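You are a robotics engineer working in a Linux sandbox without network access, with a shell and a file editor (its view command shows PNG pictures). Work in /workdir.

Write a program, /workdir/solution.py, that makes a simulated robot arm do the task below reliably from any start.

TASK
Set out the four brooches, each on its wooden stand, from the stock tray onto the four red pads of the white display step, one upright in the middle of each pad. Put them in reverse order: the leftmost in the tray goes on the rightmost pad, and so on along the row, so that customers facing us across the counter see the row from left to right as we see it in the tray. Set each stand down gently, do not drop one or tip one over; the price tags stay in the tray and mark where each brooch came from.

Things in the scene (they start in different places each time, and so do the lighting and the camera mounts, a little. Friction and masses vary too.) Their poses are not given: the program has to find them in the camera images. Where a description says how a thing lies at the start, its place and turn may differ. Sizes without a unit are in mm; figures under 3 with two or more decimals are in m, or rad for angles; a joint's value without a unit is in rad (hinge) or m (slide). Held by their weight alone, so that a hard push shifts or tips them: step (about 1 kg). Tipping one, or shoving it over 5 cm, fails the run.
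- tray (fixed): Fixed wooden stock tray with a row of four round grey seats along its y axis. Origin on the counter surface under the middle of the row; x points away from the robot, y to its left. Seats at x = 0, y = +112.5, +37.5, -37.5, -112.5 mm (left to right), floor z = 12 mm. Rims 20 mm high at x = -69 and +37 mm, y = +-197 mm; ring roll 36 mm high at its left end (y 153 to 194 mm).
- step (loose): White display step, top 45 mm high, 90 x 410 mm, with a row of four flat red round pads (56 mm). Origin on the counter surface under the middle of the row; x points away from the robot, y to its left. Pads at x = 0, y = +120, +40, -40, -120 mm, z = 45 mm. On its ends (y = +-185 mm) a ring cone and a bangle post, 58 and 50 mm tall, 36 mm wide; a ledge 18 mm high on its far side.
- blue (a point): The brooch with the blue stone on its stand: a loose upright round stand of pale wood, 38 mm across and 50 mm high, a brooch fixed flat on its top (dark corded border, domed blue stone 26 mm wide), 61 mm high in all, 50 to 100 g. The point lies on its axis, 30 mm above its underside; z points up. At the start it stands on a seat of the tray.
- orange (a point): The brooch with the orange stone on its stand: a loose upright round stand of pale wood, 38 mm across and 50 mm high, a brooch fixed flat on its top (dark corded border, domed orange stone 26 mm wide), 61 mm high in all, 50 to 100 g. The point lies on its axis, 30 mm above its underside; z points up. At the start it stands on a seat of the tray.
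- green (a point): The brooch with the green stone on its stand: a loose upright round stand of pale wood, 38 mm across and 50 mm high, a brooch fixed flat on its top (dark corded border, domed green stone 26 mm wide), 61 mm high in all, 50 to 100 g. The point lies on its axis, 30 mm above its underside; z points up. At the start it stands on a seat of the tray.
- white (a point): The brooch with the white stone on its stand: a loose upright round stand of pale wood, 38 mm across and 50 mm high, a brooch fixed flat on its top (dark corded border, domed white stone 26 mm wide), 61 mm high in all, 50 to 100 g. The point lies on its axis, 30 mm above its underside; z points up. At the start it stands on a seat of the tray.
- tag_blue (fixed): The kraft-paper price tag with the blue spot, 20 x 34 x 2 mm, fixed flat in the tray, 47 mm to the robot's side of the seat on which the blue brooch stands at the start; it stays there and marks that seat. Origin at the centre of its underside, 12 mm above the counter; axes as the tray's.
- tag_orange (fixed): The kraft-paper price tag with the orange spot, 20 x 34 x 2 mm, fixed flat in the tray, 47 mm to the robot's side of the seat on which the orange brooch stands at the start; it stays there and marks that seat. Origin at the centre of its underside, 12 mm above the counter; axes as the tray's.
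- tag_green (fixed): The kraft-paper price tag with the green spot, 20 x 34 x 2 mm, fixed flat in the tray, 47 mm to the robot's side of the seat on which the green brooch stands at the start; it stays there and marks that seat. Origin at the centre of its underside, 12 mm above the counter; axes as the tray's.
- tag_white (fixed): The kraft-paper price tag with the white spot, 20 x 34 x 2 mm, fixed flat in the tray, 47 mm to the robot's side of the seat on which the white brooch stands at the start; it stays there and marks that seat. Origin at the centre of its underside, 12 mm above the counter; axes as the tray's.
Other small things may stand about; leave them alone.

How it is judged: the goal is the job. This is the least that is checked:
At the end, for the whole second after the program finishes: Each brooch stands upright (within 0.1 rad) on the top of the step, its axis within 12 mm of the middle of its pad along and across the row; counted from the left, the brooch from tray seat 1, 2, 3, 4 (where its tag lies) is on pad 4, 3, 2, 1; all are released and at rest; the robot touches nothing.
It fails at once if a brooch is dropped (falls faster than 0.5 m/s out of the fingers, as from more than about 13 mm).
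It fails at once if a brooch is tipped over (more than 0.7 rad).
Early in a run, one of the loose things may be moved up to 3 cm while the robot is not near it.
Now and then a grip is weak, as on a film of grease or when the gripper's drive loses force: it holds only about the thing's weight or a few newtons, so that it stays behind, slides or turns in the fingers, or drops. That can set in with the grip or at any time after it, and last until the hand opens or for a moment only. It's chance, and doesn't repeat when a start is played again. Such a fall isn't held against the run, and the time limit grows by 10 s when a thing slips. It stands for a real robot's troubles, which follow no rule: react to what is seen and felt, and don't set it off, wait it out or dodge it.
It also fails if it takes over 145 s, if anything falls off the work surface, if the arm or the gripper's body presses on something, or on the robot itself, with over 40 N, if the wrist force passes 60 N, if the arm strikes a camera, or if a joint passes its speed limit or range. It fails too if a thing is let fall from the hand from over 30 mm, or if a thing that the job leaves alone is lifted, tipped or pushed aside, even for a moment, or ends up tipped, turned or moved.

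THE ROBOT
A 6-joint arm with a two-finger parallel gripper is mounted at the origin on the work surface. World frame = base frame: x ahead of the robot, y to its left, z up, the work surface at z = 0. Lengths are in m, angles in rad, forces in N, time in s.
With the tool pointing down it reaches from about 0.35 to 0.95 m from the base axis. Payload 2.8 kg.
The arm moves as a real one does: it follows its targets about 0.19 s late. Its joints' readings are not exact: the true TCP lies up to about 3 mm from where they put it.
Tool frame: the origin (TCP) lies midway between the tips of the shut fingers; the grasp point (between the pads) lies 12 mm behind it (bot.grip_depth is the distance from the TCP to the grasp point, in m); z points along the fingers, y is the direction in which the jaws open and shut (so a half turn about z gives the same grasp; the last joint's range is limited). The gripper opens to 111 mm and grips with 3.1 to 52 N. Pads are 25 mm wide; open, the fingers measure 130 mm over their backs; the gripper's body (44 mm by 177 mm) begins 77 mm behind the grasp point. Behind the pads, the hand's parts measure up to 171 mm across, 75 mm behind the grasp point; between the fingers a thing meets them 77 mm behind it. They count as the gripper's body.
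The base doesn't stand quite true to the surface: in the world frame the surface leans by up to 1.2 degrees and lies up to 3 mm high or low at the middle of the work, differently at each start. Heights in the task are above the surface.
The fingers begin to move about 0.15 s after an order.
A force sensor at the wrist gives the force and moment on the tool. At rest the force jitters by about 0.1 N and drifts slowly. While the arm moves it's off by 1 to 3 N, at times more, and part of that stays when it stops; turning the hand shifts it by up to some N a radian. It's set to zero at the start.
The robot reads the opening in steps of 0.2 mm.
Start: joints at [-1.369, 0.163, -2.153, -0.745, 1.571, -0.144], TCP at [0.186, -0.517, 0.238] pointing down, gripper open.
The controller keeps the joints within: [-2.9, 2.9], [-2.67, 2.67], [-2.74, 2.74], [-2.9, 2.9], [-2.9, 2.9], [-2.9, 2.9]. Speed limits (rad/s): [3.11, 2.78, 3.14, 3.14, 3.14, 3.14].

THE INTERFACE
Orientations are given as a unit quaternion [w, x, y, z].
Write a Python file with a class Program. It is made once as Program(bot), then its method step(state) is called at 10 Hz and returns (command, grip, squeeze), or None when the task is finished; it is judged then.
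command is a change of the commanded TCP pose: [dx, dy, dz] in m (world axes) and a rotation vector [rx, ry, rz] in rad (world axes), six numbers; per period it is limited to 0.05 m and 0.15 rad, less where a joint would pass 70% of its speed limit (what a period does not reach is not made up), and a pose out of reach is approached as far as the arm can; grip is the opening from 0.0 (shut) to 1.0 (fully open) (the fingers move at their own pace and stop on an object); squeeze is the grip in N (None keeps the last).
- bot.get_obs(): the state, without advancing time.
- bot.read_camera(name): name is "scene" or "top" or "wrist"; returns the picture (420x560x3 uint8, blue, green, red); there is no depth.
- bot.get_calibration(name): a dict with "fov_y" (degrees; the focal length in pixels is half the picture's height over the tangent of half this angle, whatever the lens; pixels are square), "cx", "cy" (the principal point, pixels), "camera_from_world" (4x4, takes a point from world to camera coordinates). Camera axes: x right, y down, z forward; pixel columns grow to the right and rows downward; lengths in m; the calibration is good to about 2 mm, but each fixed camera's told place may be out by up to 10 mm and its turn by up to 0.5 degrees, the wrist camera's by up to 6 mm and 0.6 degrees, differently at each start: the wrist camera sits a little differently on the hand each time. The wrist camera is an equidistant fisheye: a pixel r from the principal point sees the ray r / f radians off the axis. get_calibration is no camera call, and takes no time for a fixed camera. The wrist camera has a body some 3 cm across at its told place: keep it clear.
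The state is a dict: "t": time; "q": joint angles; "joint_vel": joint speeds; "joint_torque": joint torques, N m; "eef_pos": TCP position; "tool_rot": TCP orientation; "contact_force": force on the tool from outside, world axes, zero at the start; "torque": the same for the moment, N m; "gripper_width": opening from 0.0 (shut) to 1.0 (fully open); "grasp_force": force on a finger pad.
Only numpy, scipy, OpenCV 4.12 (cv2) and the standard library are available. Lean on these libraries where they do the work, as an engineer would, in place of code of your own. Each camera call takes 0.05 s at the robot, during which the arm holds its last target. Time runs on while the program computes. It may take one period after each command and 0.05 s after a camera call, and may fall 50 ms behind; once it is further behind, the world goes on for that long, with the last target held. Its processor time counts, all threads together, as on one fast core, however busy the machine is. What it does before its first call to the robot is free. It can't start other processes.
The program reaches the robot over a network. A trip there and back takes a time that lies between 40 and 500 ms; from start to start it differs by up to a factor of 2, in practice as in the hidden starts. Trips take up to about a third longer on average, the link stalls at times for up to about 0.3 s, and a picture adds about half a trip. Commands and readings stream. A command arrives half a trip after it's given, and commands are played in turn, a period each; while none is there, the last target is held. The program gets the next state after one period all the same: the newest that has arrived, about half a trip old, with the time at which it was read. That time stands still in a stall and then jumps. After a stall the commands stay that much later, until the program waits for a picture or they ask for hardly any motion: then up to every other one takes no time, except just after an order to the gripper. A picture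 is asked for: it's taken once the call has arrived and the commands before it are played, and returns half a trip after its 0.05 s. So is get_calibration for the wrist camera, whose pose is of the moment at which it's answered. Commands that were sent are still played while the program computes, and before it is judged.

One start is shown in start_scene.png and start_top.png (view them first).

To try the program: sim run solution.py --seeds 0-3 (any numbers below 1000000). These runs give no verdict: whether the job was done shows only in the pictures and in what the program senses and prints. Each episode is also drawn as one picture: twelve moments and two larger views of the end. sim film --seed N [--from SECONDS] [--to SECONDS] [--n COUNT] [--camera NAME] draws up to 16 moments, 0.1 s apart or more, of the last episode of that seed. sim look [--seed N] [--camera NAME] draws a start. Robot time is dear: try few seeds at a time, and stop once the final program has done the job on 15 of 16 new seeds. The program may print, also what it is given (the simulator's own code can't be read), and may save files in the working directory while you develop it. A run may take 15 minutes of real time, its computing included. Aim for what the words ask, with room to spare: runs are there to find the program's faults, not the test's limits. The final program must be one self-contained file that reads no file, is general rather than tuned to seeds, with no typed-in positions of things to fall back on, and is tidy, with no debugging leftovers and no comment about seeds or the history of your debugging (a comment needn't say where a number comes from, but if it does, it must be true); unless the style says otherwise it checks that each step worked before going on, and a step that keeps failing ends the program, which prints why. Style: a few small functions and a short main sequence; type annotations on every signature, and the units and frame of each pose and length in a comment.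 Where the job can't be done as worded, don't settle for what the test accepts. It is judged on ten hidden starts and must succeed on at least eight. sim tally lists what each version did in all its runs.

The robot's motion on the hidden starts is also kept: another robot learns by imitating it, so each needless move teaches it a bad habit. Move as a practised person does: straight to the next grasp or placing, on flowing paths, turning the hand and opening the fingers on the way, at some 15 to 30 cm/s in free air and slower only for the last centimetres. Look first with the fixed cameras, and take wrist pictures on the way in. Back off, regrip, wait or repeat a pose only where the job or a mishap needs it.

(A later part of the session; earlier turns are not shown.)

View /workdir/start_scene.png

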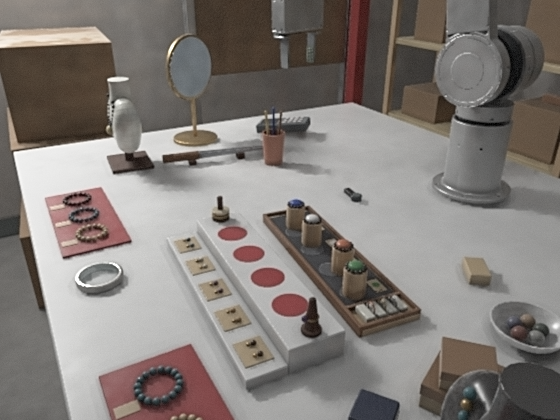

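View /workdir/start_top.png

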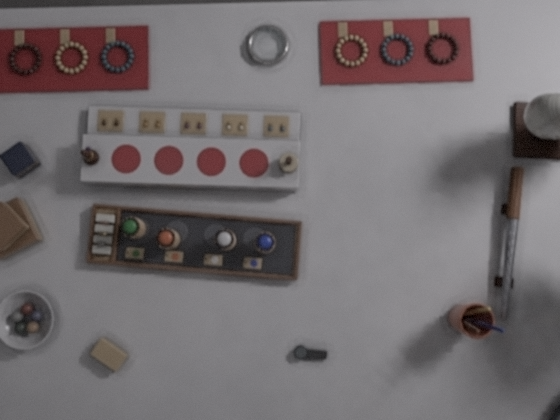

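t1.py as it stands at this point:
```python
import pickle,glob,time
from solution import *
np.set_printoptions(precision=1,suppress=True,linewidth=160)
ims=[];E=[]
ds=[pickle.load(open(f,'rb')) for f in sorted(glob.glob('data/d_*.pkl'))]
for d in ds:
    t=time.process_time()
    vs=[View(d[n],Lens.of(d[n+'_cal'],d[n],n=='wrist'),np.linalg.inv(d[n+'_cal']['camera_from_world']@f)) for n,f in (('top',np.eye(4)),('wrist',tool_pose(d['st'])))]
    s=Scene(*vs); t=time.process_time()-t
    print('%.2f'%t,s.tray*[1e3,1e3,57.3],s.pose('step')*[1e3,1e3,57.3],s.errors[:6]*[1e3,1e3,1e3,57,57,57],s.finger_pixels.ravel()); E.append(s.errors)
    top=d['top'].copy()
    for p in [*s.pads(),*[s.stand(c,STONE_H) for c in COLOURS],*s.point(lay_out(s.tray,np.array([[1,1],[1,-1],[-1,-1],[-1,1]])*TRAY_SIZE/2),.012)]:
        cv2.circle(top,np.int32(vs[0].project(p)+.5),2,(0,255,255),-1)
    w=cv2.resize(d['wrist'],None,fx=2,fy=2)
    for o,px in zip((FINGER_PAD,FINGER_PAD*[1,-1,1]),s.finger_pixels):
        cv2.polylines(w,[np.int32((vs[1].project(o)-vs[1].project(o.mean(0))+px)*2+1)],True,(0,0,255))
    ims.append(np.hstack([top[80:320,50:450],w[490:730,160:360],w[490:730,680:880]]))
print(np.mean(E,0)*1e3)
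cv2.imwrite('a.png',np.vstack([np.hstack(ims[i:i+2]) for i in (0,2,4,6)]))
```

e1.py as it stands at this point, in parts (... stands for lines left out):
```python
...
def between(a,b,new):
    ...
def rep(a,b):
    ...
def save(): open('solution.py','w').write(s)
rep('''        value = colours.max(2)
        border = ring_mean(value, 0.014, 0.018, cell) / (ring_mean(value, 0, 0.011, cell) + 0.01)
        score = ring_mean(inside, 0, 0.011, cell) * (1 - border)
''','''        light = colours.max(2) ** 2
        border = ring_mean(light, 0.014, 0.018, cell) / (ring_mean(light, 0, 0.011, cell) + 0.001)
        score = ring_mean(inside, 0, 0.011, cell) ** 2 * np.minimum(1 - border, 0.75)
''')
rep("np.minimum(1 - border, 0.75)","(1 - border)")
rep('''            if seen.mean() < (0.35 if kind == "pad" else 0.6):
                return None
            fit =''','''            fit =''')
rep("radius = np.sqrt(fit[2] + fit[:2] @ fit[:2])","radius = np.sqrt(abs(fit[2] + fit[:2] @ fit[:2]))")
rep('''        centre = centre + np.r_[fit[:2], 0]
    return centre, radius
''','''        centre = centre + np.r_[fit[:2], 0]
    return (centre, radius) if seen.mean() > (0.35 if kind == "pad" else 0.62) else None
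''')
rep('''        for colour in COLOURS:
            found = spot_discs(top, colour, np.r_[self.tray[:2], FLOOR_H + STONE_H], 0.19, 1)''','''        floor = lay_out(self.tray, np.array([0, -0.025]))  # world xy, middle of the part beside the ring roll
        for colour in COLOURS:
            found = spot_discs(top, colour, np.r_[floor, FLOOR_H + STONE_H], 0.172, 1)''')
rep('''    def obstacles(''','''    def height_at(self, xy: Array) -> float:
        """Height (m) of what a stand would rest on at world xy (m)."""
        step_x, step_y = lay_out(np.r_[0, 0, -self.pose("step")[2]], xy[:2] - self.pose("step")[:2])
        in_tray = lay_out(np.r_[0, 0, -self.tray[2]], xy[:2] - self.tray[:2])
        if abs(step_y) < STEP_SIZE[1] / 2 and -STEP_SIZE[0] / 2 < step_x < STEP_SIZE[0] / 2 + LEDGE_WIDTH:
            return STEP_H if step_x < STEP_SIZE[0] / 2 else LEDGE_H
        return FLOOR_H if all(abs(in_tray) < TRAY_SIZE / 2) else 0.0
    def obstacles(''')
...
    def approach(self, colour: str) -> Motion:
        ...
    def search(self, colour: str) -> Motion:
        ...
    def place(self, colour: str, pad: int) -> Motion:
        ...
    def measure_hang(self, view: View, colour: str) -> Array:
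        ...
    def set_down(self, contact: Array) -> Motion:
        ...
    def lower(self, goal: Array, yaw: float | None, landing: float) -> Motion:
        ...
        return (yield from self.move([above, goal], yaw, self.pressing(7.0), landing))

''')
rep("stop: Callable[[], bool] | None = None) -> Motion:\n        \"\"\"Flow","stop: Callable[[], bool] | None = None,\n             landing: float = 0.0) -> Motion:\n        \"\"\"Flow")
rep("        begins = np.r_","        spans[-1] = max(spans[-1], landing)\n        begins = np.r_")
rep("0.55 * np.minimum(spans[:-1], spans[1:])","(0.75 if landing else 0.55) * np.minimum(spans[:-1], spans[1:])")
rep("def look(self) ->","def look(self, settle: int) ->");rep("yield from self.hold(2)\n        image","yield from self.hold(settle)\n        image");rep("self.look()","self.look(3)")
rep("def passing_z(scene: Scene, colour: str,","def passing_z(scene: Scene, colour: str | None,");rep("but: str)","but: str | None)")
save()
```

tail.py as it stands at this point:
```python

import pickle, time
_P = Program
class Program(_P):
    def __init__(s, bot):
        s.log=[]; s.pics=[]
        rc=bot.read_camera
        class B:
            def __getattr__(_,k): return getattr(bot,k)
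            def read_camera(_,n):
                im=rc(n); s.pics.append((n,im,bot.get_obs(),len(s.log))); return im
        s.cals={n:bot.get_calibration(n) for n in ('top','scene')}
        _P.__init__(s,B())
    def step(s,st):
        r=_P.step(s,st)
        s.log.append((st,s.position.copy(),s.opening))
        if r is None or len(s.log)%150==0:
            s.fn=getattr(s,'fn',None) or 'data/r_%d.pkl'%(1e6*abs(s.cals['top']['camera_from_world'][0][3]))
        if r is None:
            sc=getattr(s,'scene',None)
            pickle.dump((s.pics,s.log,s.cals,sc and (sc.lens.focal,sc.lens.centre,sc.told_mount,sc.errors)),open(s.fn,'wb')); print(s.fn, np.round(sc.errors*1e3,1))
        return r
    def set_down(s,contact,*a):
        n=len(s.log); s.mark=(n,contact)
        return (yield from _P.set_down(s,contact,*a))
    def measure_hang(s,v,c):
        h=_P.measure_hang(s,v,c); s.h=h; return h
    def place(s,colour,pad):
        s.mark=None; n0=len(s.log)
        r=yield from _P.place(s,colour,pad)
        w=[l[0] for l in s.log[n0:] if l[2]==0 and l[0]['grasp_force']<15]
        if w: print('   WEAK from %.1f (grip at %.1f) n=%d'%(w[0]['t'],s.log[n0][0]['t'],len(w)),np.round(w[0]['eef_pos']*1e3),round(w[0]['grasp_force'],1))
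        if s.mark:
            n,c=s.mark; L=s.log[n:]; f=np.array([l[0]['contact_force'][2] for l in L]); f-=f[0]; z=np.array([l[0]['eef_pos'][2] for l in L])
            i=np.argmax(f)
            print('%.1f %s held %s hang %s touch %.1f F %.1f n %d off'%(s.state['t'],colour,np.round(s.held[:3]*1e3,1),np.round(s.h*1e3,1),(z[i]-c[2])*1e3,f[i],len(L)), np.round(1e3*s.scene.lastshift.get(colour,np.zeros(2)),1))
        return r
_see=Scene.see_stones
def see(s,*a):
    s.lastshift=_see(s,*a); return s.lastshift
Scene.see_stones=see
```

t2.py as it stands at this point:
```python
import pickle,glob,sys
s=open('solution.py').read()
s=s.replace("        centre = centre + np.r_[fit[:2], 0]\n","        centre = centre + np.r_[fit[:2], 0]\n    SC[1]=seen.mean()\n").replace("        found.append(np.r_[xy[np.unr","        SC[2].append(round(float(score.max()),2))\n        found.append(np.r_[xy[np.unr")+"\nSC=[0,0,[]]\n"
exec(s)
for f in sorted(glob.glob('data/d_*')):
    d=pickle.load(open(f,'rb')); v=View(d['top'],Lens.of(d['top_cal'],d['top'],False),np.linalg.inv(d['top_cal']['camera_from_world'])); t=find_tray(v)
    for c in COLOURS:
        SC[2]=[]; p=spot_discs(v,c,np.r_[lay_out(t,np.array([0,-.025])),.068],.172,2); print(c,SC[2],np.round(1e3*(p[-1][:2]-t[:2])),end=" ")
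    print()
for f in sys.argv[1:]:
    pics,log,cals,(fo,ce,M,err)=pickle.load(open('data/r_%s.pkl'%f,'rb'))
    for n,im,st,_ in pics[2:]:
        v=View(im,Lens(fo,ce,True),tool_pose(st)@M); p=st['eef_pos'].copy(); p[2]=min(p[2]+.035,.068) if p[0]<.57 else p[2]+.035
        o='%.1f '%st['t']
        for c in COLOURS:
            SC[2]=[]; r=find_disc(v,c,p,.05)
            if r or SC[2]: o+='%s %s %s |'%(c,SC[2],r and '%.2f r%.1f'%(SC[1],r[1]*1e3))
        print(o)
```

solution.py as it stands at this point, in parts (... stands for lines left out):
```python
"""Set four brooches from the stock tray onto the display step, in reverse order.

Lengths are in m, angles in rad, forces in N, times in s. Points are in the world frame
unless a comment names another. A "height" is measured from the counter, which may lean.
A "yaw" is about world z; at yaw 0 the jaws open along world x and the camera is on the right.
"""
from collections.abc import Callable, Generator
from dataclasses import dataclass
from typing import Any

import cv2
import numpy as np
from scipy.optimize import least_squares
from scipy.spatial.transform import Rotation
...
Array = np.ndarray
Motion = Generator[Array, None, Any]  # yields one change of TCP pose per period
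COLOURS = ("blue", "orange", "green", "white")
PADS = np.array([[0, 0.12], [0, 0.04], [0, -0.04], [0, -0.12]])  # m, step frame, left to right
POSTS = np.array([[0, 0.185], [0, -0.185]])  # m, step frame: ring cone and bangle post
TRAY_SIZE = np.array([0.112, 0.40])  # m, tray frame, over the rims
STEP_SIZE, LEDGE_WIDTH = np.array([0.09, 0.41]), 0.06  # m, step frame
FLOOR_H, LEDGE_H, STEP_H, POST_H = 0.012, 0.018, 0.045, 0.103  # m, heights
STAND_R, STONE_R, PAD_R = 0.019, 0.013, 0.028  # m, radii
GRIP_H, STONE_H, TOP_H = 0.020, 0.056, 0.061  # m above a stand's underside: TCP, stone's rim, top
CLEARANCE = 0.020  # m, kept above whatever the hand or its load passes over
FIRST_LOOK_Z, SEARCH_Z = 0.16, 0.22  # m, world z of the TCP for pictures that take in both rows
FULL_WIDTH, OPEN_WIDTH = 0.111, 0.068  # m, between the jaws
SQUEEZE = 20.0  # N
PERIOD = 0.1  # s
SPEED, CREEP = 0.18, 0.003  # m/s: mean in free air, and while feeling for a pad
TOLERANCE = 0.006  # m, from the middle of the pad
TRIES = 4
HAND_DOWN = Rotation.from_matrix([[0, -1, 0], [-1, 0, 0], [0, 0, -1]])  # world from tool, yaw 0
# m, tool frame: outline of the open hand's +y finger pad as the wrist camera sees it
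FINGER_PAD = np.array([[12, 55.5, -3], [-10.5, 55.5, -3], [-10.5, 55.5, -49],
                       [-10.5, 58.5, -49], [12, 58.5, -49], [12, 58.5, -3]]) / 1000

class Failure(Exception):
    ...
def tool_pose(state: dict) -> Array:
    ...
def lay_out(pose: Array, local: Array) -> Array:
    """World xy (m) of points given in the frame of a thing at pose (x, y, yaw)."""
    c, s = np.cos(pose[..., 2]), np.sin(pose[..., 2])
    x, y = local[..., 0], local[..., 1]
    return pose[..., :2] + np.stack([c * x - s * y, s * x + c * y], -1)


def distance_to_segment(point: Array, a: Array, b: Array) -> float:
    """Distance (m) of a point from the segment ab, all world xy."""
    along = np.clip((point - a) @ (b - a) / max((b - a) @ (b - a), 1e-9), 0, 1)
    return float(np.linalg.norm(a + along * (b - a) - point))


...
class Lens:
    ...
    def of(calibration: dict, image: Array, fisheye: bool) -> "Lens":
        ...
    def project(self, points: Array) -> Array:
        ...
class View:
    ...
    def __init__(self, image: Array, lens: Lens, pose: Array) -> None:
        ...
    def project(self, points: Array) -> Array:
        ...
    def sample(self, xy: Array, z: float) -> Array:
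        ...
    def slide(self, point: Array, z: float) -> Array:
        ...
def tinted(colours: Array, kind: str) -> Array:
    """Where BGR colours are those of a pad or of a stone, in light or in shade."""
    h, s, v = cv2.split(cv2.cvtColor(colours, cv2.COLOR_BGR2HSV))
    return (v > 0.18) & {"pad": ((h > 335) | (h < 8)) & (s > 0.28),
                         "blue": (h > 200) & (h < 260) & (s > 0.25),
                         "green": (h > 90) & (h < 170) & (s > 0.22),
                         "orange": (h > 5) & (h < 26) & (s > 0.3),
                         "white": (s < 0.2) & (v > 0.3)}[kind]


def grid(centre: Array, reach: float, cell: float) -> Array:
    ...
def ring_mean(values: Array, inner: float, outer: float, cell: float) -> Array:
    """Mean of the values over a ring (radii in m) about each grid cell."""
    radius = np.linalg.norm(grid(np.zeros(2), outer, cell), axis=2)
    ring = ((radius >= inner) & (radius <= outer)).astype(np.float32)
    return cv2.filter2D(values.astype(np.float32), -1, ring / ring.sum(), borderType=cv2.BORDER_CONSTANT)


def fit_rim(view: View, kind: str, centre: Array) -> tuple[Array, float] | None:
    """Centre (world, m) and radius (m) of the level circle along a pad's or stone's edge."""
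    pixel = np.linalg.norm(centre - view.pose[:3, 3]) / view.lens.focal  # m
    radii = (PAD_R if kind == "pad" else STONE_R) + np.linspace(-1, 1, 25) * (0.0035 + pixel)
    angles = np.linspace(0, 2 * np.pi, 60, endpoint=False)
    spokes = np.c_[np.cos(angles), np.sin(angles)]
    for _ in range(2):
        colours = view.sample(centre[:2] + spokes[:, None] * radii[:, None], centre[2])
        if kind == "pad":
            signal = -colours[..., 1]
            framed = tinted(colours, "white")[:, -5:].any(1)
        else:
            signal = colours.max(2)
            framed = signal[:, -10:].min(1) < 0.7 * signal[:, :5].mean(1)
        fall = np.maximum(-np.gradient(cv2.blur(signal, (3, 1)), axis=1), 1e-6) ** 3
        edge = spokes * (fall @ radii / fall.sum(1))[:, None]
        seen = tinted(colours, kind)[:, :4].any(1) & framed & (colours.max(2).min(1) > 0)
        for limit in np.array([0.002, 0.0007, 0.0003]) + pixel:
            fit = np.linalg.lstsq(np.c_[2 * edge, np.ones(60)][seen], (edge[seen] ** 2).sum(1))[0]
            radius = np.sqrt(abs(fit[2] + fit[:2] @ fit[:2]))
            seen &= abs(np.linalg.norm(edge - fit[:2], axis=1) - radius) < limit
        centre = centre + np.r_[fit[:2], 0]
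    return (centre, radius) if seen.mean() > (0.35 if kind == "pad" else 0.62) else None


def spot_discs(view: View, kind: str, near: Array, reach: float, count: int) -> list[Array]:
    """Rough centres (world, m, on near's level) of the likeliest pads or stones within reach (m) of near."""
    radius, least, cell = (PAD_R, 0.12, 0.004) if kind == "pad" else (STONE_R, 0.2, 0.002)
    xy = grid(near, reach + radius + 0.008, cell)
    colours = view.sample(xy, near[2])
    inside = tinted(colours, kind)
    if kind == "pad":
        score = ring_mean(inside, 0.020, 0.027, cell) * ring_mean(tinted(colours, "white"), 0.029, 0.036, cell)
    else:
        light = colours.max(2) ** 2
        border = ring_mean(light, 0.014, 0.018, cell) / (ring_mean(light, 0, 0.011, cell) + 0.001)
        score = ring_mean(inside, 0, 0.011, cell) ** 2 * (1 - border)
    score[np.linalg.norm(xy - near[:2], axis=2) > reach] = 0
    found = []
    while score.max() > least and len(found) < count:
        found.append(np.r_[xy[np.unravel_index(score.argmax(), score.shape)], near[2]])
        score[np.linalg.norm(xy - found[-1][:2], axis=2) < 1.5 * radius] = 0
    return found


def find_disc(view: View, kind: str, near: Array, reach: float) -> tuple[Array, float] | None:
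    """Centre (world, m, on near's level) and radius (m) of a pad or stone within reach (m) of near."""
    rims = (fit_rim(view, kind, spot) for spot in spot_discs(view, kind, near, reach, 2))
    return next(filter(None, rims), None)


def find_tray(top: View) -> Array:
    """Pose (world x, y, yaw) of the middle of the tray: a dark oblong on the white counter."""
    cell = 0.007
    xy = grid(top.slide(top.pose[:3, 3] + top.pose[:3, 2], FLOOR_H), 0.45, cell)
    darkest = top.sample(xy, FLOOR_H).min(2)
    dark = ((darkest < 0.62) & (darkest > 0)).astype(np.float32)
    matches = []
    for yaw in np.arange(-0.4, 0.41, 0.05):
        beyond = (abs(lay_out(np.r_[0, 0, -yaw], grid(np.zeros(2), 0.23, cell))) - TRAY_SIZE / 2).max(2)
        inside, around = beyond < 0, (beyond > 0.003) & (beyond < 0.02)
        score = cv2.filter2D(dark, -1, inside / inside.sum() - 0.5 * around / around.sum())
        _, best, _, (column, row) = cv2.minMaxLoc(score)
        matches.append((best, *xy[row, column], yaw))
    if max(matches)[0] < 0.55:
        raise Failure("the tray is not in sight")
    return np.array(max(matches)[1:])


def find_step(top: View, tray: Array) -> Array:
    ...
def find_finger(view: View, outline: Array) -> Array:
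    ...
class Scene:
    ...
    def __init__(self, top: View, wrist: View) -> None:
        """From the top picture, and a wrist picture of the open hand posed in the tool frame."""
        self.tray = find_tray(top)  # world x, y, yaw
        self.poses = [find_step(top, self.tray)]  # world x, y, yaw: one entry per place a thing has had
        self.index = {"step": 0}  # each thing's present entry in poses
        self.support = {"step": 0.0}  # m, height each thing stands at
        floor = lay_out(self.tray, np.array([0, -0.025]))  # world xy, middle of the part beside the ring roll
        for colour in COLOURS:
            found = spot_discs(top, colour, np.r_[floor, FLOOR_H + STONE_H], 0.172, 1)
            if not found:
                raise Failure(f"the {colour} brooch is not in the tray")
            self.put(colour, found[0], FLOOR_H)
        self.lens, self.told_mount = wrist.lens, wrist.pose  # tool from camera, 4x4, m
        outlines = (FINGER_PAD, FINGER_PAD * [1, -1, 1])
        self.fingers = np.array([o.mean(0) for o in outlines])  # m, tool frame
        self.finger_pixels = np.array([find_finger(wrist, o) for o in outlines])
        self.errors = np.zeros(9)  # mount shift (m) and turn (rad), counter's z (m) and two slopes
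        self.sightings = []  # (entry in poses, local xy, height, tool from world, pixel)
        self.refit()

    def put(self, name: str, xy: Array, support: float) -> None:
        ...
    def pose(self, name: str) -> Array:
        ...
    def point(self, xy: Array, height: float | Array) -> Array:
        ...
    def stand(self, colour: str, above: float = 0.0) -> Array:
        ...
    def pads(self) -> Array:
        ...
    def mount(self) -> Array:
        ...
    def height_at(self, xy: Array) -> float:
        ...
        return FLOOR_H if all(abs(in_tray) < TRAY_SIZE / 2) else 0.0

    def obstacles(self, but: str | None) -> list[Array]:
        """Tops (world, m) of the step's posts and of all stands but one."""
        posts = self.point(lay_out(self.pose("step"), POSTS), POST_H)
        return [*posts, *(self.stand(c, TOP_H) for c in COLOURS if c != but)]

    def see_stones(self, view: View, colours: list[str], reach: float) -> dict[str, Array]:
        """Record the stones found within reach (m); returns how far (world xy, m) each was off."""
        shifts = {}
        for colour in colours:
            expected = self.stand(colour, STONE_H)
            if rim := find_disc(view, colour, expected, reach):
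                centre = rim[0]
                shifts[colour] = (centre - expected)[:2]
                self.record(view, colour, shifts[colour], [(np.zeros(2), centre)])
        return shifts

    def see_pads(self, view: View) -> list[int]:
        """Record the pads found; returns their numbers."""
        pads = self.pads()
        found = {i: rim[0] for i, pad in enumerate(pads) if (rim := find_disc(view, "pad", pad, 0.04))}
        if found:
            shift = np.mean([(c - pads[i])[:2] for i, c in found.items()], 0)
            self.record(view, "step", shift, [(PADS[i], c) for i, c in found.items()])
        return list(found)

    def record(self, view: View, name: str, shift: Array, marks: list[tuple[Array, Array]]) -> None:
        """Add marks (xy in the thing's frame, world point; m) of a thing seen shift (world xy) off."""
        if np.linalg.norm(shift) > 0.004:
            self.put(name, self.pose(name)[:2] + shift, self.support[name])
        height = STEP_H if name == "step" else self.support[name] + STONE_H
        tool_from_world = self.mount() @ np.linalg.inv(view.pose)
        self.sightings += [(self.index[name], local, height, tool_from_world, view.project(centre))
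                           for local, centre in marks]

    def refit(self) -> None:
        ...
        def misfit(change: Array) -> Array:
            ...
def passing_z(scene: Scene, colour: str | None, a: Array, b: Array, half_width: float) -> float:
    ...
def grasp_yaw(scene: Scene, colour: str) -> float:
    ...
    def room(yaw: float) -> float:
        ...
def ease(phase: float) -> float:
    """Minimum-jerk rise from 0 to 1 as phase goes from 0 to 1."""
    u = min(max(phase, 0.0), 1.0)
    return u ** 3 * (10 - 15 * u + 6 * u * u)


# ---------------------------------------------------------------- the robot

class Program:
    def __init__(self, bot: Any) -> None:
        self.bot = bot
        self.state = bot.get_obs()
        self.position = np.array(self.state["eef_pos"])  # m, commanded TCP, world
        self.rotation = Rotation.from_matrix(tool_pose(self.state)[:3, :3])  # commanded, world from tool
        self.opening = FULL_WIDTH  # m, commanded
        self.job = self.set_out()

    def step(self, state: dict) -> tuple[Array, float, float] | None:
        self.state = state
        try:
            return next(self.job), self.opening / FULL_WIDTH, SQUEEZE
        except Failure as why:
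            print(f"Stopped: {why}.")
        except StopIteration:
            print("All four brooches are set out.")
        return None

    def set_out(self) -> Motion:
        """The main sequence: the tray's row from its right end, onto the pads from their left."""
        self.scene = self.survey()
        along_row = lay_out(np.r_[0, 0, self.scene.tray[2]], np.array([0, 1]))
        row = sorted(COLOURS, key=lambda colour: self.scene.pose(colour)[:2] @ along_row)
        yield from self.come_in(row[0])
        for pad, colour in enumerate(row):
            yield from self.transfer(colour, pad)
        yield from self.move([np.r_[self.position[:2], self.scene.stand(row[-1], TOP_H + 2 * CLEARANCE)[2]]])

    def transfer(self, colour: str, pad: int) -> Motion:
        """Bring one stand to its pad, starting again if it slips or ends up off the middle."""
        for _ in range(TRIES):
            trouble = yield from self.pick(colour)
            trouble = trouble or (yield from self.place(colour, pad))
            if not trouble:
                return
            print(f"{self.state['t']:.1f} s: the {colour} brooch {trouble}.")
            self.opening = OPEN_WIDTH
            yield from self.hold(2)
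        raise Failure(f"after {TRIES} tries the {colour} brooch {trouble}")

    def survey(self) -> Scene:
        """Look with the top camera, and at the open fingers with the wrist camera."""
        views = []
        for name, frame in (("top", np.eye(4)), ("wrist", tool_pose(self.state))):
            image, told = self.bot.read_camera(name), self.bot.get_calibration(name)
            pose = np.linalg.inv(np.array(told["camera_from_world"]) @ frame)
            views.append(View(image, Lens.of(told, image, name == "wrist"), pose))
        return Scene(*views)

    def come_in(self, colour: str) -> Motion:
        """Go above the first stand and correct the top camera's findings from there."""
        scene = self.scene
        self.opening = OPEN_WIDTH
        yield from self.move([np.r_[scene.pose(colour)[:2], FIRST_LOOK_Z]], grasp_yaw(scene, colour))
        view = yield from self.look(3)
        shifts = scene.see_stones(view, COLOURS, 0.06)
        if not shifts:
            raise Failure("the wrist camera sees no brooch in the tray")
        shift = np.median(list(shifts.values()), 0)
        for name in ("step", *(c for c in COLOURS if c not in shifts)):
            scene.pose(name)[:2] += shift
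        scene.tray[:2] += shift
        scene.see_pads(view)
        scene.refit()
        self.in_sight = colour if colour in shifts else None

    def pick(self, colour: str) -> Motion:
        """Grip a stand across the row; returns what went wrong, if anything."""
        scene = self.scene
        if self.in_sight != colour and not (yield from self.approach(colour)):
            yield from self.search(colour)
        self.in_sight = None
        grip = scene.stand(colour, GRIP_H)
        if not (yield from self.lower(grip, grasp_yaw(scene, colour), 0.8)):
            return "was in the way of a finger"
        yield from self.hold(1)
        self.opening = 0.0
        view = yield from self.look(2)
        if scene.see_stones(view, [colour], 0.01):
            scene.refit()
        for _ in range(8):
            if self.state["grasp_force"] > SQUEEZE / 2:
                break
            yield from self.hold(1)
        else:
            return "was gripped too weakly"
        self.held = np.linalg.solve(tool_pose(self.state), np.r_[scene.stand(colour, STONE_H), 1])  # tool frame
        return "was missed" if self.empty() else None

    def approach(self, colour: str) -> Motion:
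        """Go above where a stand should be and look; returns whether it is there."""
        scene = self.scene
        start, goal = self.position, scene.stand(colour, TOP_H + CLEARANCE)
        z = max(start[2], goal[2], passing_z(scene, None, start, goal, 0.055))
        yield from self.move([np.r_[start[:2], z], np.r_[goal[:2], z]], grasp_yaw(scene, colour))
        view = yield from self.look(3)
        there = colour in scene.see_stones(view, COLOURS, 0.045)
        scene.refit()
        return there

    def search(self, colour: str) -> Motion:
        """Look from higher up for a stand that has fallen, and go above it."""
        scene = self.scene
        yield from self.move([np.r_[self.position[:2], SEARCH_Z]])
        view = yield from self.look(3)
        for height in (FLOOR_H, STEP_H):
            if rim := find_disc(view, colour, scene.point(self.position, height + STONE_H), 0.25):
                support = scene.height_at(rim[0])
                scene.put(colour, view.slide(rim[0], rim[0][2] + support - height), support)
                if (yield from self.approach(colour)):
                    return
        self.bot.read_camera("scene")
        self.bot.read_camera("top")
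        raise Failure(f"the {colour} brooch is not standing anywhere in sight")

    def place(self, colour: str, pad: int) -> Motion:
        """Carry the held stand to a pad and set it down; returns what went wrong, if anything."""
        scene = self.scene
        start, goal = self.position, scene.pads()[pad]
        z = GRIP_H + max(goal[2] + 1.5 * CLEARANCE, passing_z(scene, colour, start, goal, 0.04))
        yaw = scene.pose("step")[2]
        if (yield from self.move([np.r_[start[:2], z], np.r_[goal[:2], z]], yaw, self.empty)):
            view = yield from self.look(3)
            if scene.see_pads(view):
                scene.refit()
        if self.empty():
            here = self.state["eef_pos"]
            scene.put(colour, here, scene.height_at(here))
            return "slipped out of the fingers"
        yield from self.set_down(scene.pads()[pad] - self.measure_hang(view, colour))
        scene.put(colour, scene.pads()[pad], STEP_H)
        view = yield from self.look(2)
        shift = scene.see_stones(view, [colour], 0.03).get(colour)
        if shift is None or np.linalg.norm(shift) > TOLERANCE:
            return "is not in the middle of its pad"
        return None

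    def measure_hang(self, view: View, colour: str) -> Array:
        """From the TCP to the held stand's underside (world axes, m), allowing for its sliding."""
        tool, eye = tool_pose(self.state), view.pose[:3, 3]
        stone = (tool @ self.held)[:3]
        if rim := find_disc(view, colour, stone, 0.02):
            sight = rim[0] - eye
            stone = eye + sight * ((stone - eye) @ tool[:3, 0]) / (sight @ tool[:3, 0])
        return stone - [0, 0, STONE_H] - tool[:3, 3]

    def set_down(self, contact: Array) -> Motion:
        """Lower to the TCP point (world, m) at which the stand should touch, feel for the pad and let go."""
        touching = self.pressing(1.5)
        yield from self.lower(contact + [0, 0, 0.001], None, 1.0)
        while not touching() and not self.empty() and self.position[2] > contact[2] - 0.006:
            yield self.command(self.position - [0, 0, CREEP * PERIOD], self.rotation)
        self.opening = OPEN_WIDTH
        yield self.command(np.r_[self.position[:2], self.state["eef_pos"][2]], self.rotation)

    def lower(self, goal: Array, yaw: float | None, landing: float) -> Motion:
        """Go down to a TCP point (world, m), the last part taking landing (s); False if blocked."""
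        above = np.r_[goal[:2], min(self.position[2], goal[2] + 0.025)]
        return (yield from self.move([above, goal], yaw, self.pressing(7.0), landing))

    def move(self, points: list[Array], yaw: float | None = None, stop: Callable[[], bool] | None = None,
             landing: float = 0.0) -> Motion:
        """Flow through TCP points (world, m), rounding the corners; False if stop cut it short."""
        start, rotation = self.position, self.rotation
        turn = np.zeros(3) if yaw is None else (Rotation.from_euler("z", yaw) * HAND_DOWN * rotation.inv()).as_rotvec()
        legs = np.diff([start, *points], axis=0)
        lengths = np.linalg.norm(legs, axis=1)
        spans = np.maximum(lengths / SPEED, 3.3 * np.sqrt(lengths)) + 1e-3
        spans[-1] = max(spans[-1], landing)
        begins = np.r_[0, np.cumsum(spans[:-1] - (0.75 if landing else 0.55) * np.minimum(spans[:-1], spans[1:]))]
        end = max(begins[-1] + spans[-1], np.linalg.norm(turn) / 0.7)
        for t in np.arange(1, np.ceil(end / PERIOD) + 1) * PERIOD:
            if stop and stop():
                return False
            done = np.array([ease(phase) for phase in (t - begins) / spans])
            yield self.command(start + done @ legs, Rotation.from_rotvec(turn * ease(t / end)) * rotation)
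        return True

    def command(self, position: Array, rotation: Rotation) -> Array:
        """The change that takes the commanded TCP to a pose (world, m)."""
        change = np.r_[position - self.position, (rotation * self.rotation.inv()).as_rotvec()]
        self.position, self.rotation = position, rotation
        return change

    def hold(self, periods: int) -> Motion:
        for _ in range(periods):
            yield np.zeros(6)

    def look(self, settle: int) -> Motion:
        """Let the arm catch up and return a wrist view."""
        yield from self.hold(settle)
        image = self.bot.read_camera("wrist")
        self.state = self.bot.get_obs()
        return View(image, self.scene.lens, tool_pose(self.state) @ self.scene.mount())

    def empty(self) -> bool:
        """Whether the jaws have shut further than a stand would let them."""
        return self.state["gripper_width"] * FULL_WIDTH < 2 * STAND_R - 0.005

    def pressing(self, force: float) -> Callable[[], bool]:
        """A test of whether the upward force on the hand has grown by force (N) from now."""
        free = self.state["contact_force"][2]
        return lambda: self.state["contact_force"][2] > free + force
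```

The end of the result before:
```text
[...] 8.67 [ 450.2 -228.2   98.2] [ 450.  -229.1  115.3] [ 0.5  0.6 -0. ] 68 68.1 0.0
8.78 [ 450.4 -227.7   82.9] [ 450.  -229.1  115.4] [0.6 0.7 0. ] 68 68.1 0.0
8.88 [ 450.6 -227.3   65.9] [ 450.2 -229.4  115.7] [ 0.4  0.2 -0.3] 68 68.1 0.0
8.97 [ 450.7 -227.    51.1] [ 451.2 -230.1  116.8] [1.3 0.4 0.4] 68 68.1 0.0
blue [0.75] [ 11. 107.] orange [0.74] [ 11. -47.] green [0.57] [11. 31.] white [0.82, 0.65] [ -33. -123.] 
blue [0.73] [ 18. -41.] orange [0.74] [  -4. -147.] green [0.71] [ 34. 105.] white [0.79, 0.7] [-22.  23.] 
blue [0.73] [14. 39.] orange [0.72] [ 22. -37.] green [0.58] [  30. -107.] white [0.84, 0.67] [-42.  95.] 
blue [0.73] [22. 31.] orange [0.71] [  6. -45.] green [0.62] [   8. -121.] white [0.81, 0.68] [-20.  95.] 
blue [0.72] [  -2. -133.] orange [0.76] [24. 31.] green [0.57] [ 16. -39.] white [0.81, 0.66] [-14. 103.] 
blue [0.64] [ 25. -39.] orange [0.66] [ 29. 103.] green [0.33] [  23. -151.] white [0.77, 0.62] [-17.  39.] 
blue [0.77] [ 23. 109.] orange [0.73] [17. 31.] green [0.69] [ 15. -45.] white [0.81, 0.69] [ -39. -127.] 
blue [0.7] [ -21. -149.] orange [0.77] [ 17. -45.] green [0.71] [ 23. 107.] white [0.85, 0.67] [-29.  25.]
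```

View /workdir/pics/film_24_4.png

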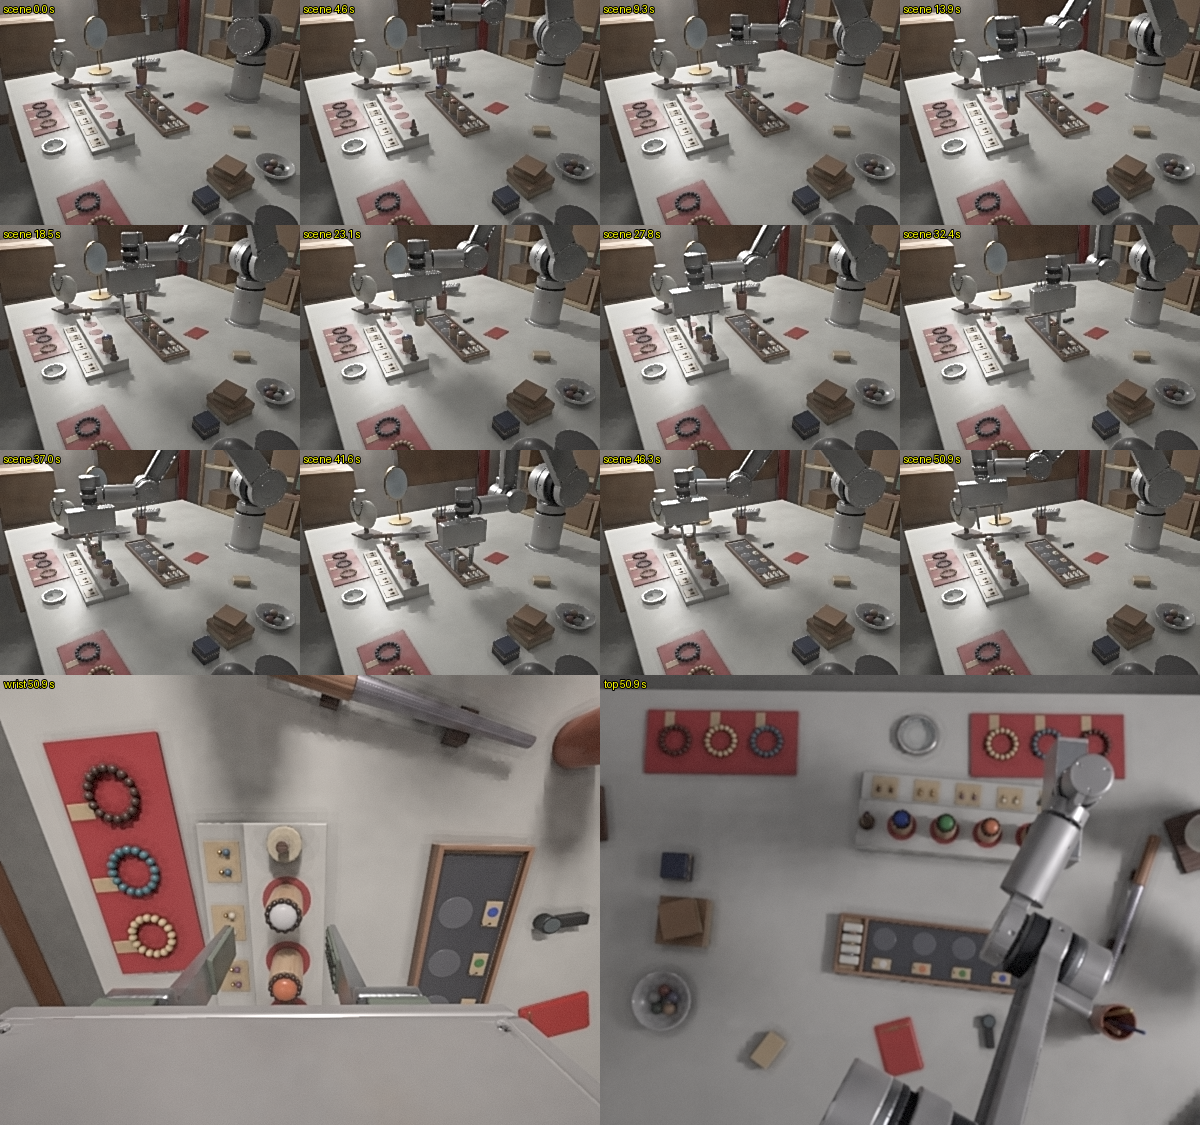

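```bash
cd /workdir; cat ed.py - > e1.py <<'E'
rep('((h > 335) | (h < 8)) & (s > 0.28)','((h > 335) | (h < 8)) & (s > 0.2)')
rep('(s < 0.2) & (v > 0.3)','(s < 0.14) & (v > 0.3)')
rep('radius, least, cell = (PAD_R, 0.12, 0.004) if kind == "pad" else (STONE_R, 0.2, 0.002)','radius, cell = (PAD_R, 0.004) if kind == "pad" else (STONE_R, 0.002)')
rep("score.max() > least","score.max() > 0.12")
rep('SQUEEZE = 20.0','SQUEEZE = 16.0')
rep("FIRST_LOOK_Z, SEARCH_Z = 0.16, 0.22  # m, world z of the TCP for pictures that take in both rows","FIRST_LOOK_Z, SEARCH_Z = 0.16, 0.22  # m, world z of the TCP for pictures that take in both rows")
rep("FULL_WIDTH, OPEN_WIDTH = 0.111, 0.068  # m, between the jaws","FULL_WIDTH, OPEN_WIDTH = 0.111, 0.068  # m, between the jaws\nFINGER_REACH = OPEN_WIDTH / 2 + 0.010  # m, from the TCP to the back of an open finger")
rep('''def distance_to_segment''','''def seen_from(pose: Array, xy: Array) -> Array:
    """World xy (m) expressed in the frame of a thing at pose (x, y, yaw)."""
    return lay_out(np.r_[0, 0, -pose[2]], xy[..., :2] - pose[:2])


def distance_to_segment''')
rep("abs(lay_out(np.r_[0, 0, -yaw], grid(","abs(seen_from(np.r_[0, 0, yaw], grid(")
between('        step_x, step_y =','        if abs(step_y)','        step_x, step_y = seen_from(self.pose("step"), xy)\n')
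rep("all(abs(in_tray) <","all(abs(seen_from(self.tray, xy)) <")
rep("def fit_rim(view: View, kind: str, centre: Array) -> tuple[Array, float] | None:","def fit_rim(view: View, kind: str, centre: Array) -> Array | None:")
rep("Centre (world, m) and radius (m) of the level circle along a pad's or stone's edge.","Centre (world, m) of the level circle along the edge of a pad or stone, given a rough one.")
rep("return (centre, radius) if seen","return centre if seen")
between("def find_disc(","def find_tray",'''def find_disc(view: View, kind: str, near: Array, reach: float) -> Array | None:
    """Centre (world, m, on near's level) of a pad or stone within reach (m) of near."""
    centres = (fit_rim(view, kind, spot) for spot in spot_discs(view, kind, near, reach, 2))
    return next((centre for centre in centres if centre is not None), None)


''')
rep('''            if rim := find_disc(view, colour, expected, reach):
                centre = rim[0]
''','''            if (centre := find_disc(view, colour, expected, reach)) is not None:
''')
between("    def see_pads","    def record",'''    def see_pads(self, view: View) -> None:
        """Record the pads that show, wholly or in part."""
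        pads = self.pads()
        found = {i: centre for i, pad in enumerate(pads) if (centre := find_disc(view, "pad", pad, 0.04)) is not None}
        if found:
            shift = np.mean([(centre - pads[i])[:2] for i, centre in found.items()], 0)
            self.record(view, "step", shift, [(PADS[i], centre) for i, centre in found.items()])

''')
rep('''        if np.linalg.norm(shift) > 0.004:
''','''        if np.linalg.norm(shift) > 0.004:  # it has been moved, so earlier sightings keep their own entry
''')
rep("(entry in poses, local xy, height, tool from world, pixel)","(entry in poses, xy in its frame, height, tool from world, pixel); m")
rep("colours: list[str]","colours: Sequence[str]"); rep("import Callable, Generator","import Callable, Generator, Sequence")
between("def passing_z","def ease",'''def passing_z(scene: Scene, carried: str | None, a: Array, b: Array) -> float:
    """Lowest world z (m) at which the fingers, or the stand they carry, may go from a to b (world, m)."""
    room = STAND_R + (2 * STAND_R if carried else FINGER_REACH + 0.010)
    near = [top[2] for top in scene.obstacles(carried) if distance_to_segment(top[:2], a[:2], b[:2]) < room]
    return max([scene.pads()[:, 2].max() + CLEARANCE / 2, *near]) + CLEARANCE


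def grasp_yaw(scene: Scene, colour: str) -> float:
    """The yaw nearest to the tray's at which the open fingers keep off the step and other stands."""
    def room(yaw: float) -> float:
        a, b = lay_out(np.r_[scene.pose(colour)[:2], yaw], np.array([[FINGER_REACH, 0], [-FINGER_REACH, 0]]))
        if max(scene.height_at(a), scene.height_at(b)) > scene.support[colour] + GRIP_H:
            return 0.0
        return min(2 * STAND_R, *(distance_to_segment(top[:2], a, b) for top in scene.obstacles(colour)))

    return max(scene.tray[2] + np.array([0, 0.2, -0.2, 0.4, -0.4, 0.7, -0.7, 1.1, 1.5]), key=room)


''')
s=s[:s.index("class Program")]+'''class Program:
    """Each motion is a generator that step() advances by one period."""

    def __init__(self, bot: Any) -> None:
        self.bot = bot
        self.state = bot.get_obs()
        self.position = np.array(self.state["eef_pos"])  # m, commanded TCP, world
        self.rotation = Rotation.from_matrix(tool_pose(self.state)[:3, :3])  # commanded, world from tool
        self.opening = OPEN_WIDTH  # m, commanded
        self.grip_pose = np.eye(4)  # world from tool (m) when the fingers last closed
        self.scene = self.survey()
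        self.job = self.set_out()

    def step(self, state: dict) -> tuple[Array, float, float] | None:
        self.state = state
        try:
            return next(self.job), self.opening / FULL_WIDTH, SQUEEZE
        except Failure as why:
            print(f"Stopped: {why}.")
        except StopIteration:
            print("All four brooches are set out.")
        return None

    def set_out(self) -> Motion:
        """The main sequence: the tray's row from its right end, onto the pads from their left."""
        self.scene = scene = self.survey()
        row = sorted(COLOURS, key=lambda colour: seen_from(scene.tray, scene.pose(colour))[1])
        in_sight = yield from self.come_in(row[0])
        for pad, colour in enumerate(row):
            yield from self.transfer(colour, pad, in_sight and pad == 0)
        yield from self.move([self.position + [0, 0, TOP_H + CLEARANCE]])

    def survey(self) -> Scene:
        """Look with the top camera, and at the open fingers with the wrist camera."""
        views = []
        for name, frame in (("top", np.eye(4)), ("wrist", tool_pose(self.state))):
            image, told = self.bot.read_camera(name), self.bot.get_calibration(name)
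            pose = np.linalg.inv(np.array(told["camera_from_world"]) @ frame)
            views.append(View(image, Lens.of(told, image, name == "wrist"), pose))
        return Scene(*views)

    def come_in(self, colour: str) -> Motion:
        """Go above the first stand and correct the top camera's findings; returns whether it is there."""
        scene = self.scene
        yield from self.move([np.r_[scene.pose(colour)[:2], FIRST_LOOK_Z]], grasp_yaw(scene, colour))
        view = yield from self.look()
        shifts = scene.see_stones(view, COLOURS, 0.06)
        if not shifts:
            raise Failure("the wrist camera sees no brooch in the tray")
        shift = np.median(list(shifts.values()), 0)  # m, world xy: the top camera's error
        for pose in (scene.tray, scene.pose("step"), *(scene.pose(c) for c in COLOURS if c not in shifts)):
            pose[:2] += shift
        scene.see_pads(view)
        scene.refit()
        return colour in shifts

    def transfer(self, colour: str, pad: int, in_sight: bool) -> Motion:
        """Bring one stand to its pad, starting again if it slips or ends up off the middle."""
        for _ in range(TRIES):
            if not in_sight and not (yield from self.approach(colour)):
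                yield from self.search(colour)
            trouble = (yield from self.pick(colour)) or (yield from self.place(colour, pad))
            if not trouble:
                return
            print(f"{self.state['t']:.1f} s: the {colour} brooch {trouble}.")
            self.opening, in_sight = OPEN_WIDTH, False
            yield from self.hold(2)
        raise Failure(f"after {TRIES} tries the {colour} brooch {trouble}")

    def approach(self, colour: str) -> Motion:
        """Go above where a stand should be and look; returns whether it is there."""
        scene = self.scene
        start, goal = self.position, scene.stand(colour)
        z = max(start[2], passing_z(scene, None, start, goal))
        yield from self.move([np.r_[start[:2], z], np.r_[goal[:2], z]], grasp_yaw(scene, colour))
        view = yield from self.look()
        there = colour in scene.see_stones(view, COLOURS, 0.045)
        scene.refit()
        return there

    def search(self, colour: str) -> Motion:
        """Look from higher up for a stand that has fallen, and go above it."""
        scene = self.scene
        yield from self.move([np.r_[self.position[:2], SEARCH_Z]])
        view = yield from self.look()
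        for height in (FLOOR_H, STEP_H):
            stone = find_disc(view, colour, scene.point(self.position, height + STONE_H), 0.2)
            if stone is not None:
                support = scene.height_at(stone)
                scene.put(colour, view.slide(stone, stone[2] + support - height), support)
                if (yield from self.approach(colour)):
                    return
        raise Failure(f"the {colour} brooch is not standing anywhere in sight")

    def pick(self, colour: str) -> Motion:
        """Grip the stand below the hand; returns what went wrong, if anything."""
        scene = self.scene
        if not (yield from self.lower(scene.stand(colour, GRIP_H), grasp_yaw(scene, colour), 0.8)):
            return "was in the way of a finger"
        yield from self.hold(1)
        self.opening = 0.0
        view = yield from self.look(2)
        scene.see_stones(view, [colour], 0.01)
        scene.refit()
        for _ in range(8):
            if self.state["grasp_force"] > 0.7 * SQUEEZE and not self.empty():
                self.grip_pose = tool_pose(self.state)
                return None
            yield from self.hold(1)
        return "was not gripped firmly"

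    def place(self, colour: str, pad: int) -> Motion:
        """Carry the held stand to a pad and set it down; returns what went wrong, if anything."""
        scene = self.scene
        start, goal = self.position, scene.pads()[pad]
        z = GRIP_H + passing_z(scene, colour, start, goal)
        yield from self.move([np.r_[start[:2], z], np.r_[goal[:2], z]], scene.pose("step")[2], self.empty)
        view = None if self.empty() else (yield from self.look())
        if self.empty():
            scene.put(colour, self.state["eef_pos"], scene.height_at(self.state["eef_pos"]))
            return "slipped out of the fingers"
        scene.see_pads(view)
        scene.refit()
        yield from self.set_down(scene.pads()[pad], self.measure_hang(view, colour))
        self.opening = OPEN_WIDTH
        scene.put(colour, scene.pads()[pad], STEP_H)
        view = yield from self.look()
        there = scene.see_stones(view, [colour], 0.03)
        scene.see_pads(view)
        scene.refit()
        if not there or np.linalg.norm(scene.stand(colour) - scene.pads()[pad]) > TOLERANCE:
            return "is not in the middle of its pad"
        return None

    def measure_hang(self, view: View, colour: str) -> Array:
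        """From the TCP to the held stand's underside (world axes, m), allowing for its sliding down."""
        tool, eye = tool_pose(self.state), view.pose[:3, 3]
        stone = (tool @ np.linalg.solve(self.grip_pose, np.r_[self.scene.stand(colour, STONE_H), 1]))[:3]
        seen = find_disc(view, colour, stone, 0.02)
        if seen is not None:
            stretch = ((stone - eye) @ tool[:3, 0]) / ((seen - eye) @ tool[:3, 0])
            stone = eye + (seen - eye) * np.clip(stretch, 1.0, 1.25)
        return stone - [0, 0, STONE_H] - tool[:3, 3]

    def set_down(self, pad: Array, hang: Array) -> Motion:
        """Lower a stand that hangs (world axes, m) from the TCP until it is felt on the pad (world, m)."""
        contact = pad - hang
        lightly, firmly = self.pressing(1.5), self.pressing(6.0)
        yield from self.lower(contact + [0, 0, 0.0005], None, 1.0)
        while not self.empty() and self.position[2] > pad[2] + GRIP_H - 0.007:  # a weak grip feels no pad
            close = self.state["eef_pos"][2] < contact[2] + 0.004
            if self.still() and (firmly() or close and lightly()):
                return
            yield self.command(self.position - [0, 0, CREEP * PERIOD], self.rotation)

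    def lower(self, goal: Array, yaw: float | None, landing: float) -> Motion:
        """Go down to a TCP point (world, m), the last part taking landing (s); False if blocked."""
        above = np.r_[goal[:2], min(self.position[2], goal[2] + 0.025)]
        return (yield from self.move([above, goal], yaw, self.pressing(8.0), landing))

    def move(self, points: list[Array], yaw: float | None = None, stop: Callable[[], bool] | None = None,
             landing: float = 0.0) -> Motion:
        """Flow through TCP points (world, m) in overlapping legs; False if stop cut it short."""
        start, rotation = self.position, self.rotation
        facing = rotation if yaw is None else Rotation.from_euler("z", yaw) * HAND_DOWN
        turn = (facing * rotation.inv()).as_rotvec()
        legs = np.diff([start, *points], axis=0)
        lengths = np.linalg.norm(legs, axis=1)
        spans = np.maximum(lengths / SPEED, 3.3 * np.sqrt(lengths)) + 1e-3  # s
        spans[-1] = max(spans[-1], landing)
        overlaps = (0.75 if landing else 0.55) * np.minimum(spans[:-1], spans[1:])
        begins = np.r_[0, np.cumsum(spans[:-1] - overlaps)]
        end = max(begins[-1] + spans[-1], np.linalg.norm(turn) / TURN_SPEED)
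        for t in np.arange(1, np.ceil(end / PERIOD) + 1) * PERIOD:
            if stop and stop():
                return False
            done = np.array([ease(phase) for phase in (t - begins) / spans])
            yield self.command(start + done @ legs, Rotation.from_rotvec(turn * ease(t / end)) * rotation)
        return True

    def command(self, position: Array, rotation: Rotation) -> Array:
        """The change that takes the commanded TCP to a pose (world, m)."""
        change = np.r_[position - self.position, (rotation * self.rotation.inv()).as_rotvec()]
        self.position, self.rotation = position, rotation
        return change

    def hold(self, periods: int) -> Motion:
        for _ in range(periods):
            yield np.zeros(6)

    def look(self, settle: int = 3) -> Motion:
        """Give the arm settle periods to catch up, and return a wrist view."""
        for _ in range(TRIES):
            yield from self.hold(settle)
            image = self.bot.read_camera("wrist")
            self.state = self.bot.get_obs()
            if np.linalg.norm(self.state["eef_pos"] - self.position) < 0.008:
                return View(image, self.scene.lens, tool_pose(self.state) @ self.scene.mount())
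        raise Failure("the arm does not reach its target")

    def still(self) -> bool:
        """Whether the arm does no more than creep."""
        return np.abs(self.state["joint_vel"]).max() < 0.04

    def empty(self) -> bool:
        """Whether the jaws have shut further than a stand would let them."""
        return self.state["gripper_width"] * FULL_WIDTH < 2 * STAND_R - 0.005

    def pressing(self, force: float) -> Callable[[], bool]:
        """A test of whether the upward force on the hand has grown by force (N) from now."""
        free = self.state["contact_force"][2]
        return lambda: self.state["contact_force"][2] > free + force
'''
rep("        self.scene = self.survey()\n        self.job","        self.scene: Scene\n        self.job")
rep("TOLERANCE =","TURN_SPEED = 0.7  # rad/s, mean\nTOLERANCE =")
save()
t=open('tail.py').read()
t=t.replace("s.mark=(n,contact)","s.mark=(n,contact-a[0])").replace("held %s ","").replace("np.round(s.held[:3]*1e3,1),","").replace("np.round(1e3*s.scene.lastshift.get(colour,np.zeros(2)),1))","np.round(1e3*(s.scene.stand(colour)-s.scene.pads()[pad])[:2],1),'pads',NP[-2:])").replace("<15]","<12 and l[0]['gripper_width']<.4]")
t+='''
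NP=[]
_sp=Scene.see_pads
def sp(s,v):
    n=len(s.sightings); _sp(s,v); NP.append(len(s.sightings)-n)
Scene.see_pads=sp
'''
open('tail.py','w').write(t)
E
python3 e1.py; sed -i "s/if r or SC\[2\]/if r is not None or SC[2]/; s/r and '%.2f r%.1f'%(SC\[1\],r\[1\]\*1e3)/r is not None and '%.2f'%SC[1]/" t2.py; python3 t1.py; python3 t2.py 6629 | head -8; python3 t2.py $(ls data | grep r_ | sed 's/r_//;s/.pkl//') | tr '|' '\n' | grep -v False | grep -E '\] [01]\.[0-9]+ $' | awk '{print $NF, $0}' | sort -n | head -12
python3 - <<'E'
import pickle,glob,numpy as np
v=[];e=[]
for f in glob.glob('data/r_*'):
    pics,log,*_=pickle.load(open(f,'rb'))
    for n,im,st,i in pics[2:]: v.append(abs(st['joint_vel']).max()); e.append(np.linalg.norm(st['eef_pos']-log[i-1][1]))
print(np.percentile(v,[50,90,99,100]),np.percentile(e,[50,90,99,100]))
E
```

```text
0.57 [487.2 -20.7   2.9] [641.2  23.3  -4.8] [-0.9 -0.   2.5 -0.1  0.   0.1] [381.8 301.2 131.9 298.9]
0.55 [475.8  81.9  -5.7] [659.8 152.9   1.9] [ 2.9 -1.4  2.2 -0.1  0.1  0.2] [383.9 306.2 136.7 305.9]
0.53 [467.   66.4   8.6] [623.  -89.6  -1.9] [ 1.8  4.8  1.6 -0.1  0.1 -0.1] [372.6 306.  126.7 301.3]
0.54 [493.2  34.5  -5.7] [639.2 122.5  -6.7] [ 3.6 -0.9  0.5  0.1  0.1 -0.2] [381.5 308.  137.2 302.8]
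0.53 [444.7 -92.7  -5.7] [ 657.7 -128.7   -4.8] [-2.2 -0.1 -3.2 -0.1 -0.1  0.2] [379.3 292.  136.2 291.6]
0.54 [446.6 -75.5  -2.9] [635.6  -7.5  -1.9] [-0.4 -1.5  4.1 -0.2  0.   0.3] [385.9 303.3 134.  302.9]
0.53 [503.6 161.8  -2.9] [667.6 105.8   3.8] [-0.1  1.3  1.5 -0.   0.   0. ] [378.1 302.  130.5 298.6]
0.52 [517.1  36.   -2.9] [ 650.1 -122.    -6.8] [-6.7 -1.3 -2.7  0.1 -0.2 -0. ] [383.5 289.5 136.7 285.9]
[-0.3  0.1  0.8 -0.9  0.1  1.2  0.   0.   0. ]
blue [0.75] [ 11. 107.] orange [0.74, 0.14] [-33. -51.] green [0.57] [11. 31.] white [0.82, 0.37] [ -29. -123.] 
blue [0.73] [ 18. -41.] orange [0.74, 0.16] [ -40. -119.] green [0.71] [ 34. 105.] white [0.79, 0.33] [  18. -123.] 
blue [0.73] [14. 39.] orange [0.72, 0.13] [-26. -47.] green [0.58] [  30. -107.] white [0.84, 0.23] [ 86. -59.] 
blue [0.73] [22. 31.] orange [0.71, 0.13] [-34. -47.] green [0.62] [   8. -121.] white [0.81, 0.34] [-28.  11.] 
blue [0.72] [  -2. -133.] orange [0.76] [24. 31.] green [0.57] [ 16. -39.] white [0.81, 0.46] [-14. 101.] 
blue [0.64] [ 25. -39.] orange [0.66] [ 29. 103.] green [0.33] [  23. -151.] white [0.77, 0.47] [-15.  29.] 
blue [0.77] [ 23. 109.] orange [0.73, 0.16] [-31.  19.] green [0.69] [ 15. -45.] white [0.81, 0.43] [ -39. -127.] 
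blue [0.7] [ -21. -149.] orange [0.77, 0.14] [-35. -45.] green [0.71] [ 23. 107.] white [0.85, 0.31] [129.  37.] 
0.67 21.3 blue [0.82] 0.67 
0.68 31.1 blue [0.65] 0.68 
0.70 5.1 orange [0.13] 0.70 
0.72 43.3 orange [0.83] 0.72 
0.72 9.9 green [0.42] 0.72 
0.72 9.9 green [0.78] 0.72 
0.75 10.1 blue [0.76] 0.75 
0.75 32.2 white [0.84, 0.26] 0.75 
0.75 43.2 white [0.71, 0.44] 0.75 
0.80 10.4 green [0.55] 0.80 
0.80 41.6 green [0.68] 0.80 
0.80 6.4 green [0.77] 0.80 
[0.00582869 0.02591915 0.04303165 0.04646883] [0.00103787 0.00167763 0.00219313 0.00306543]
```

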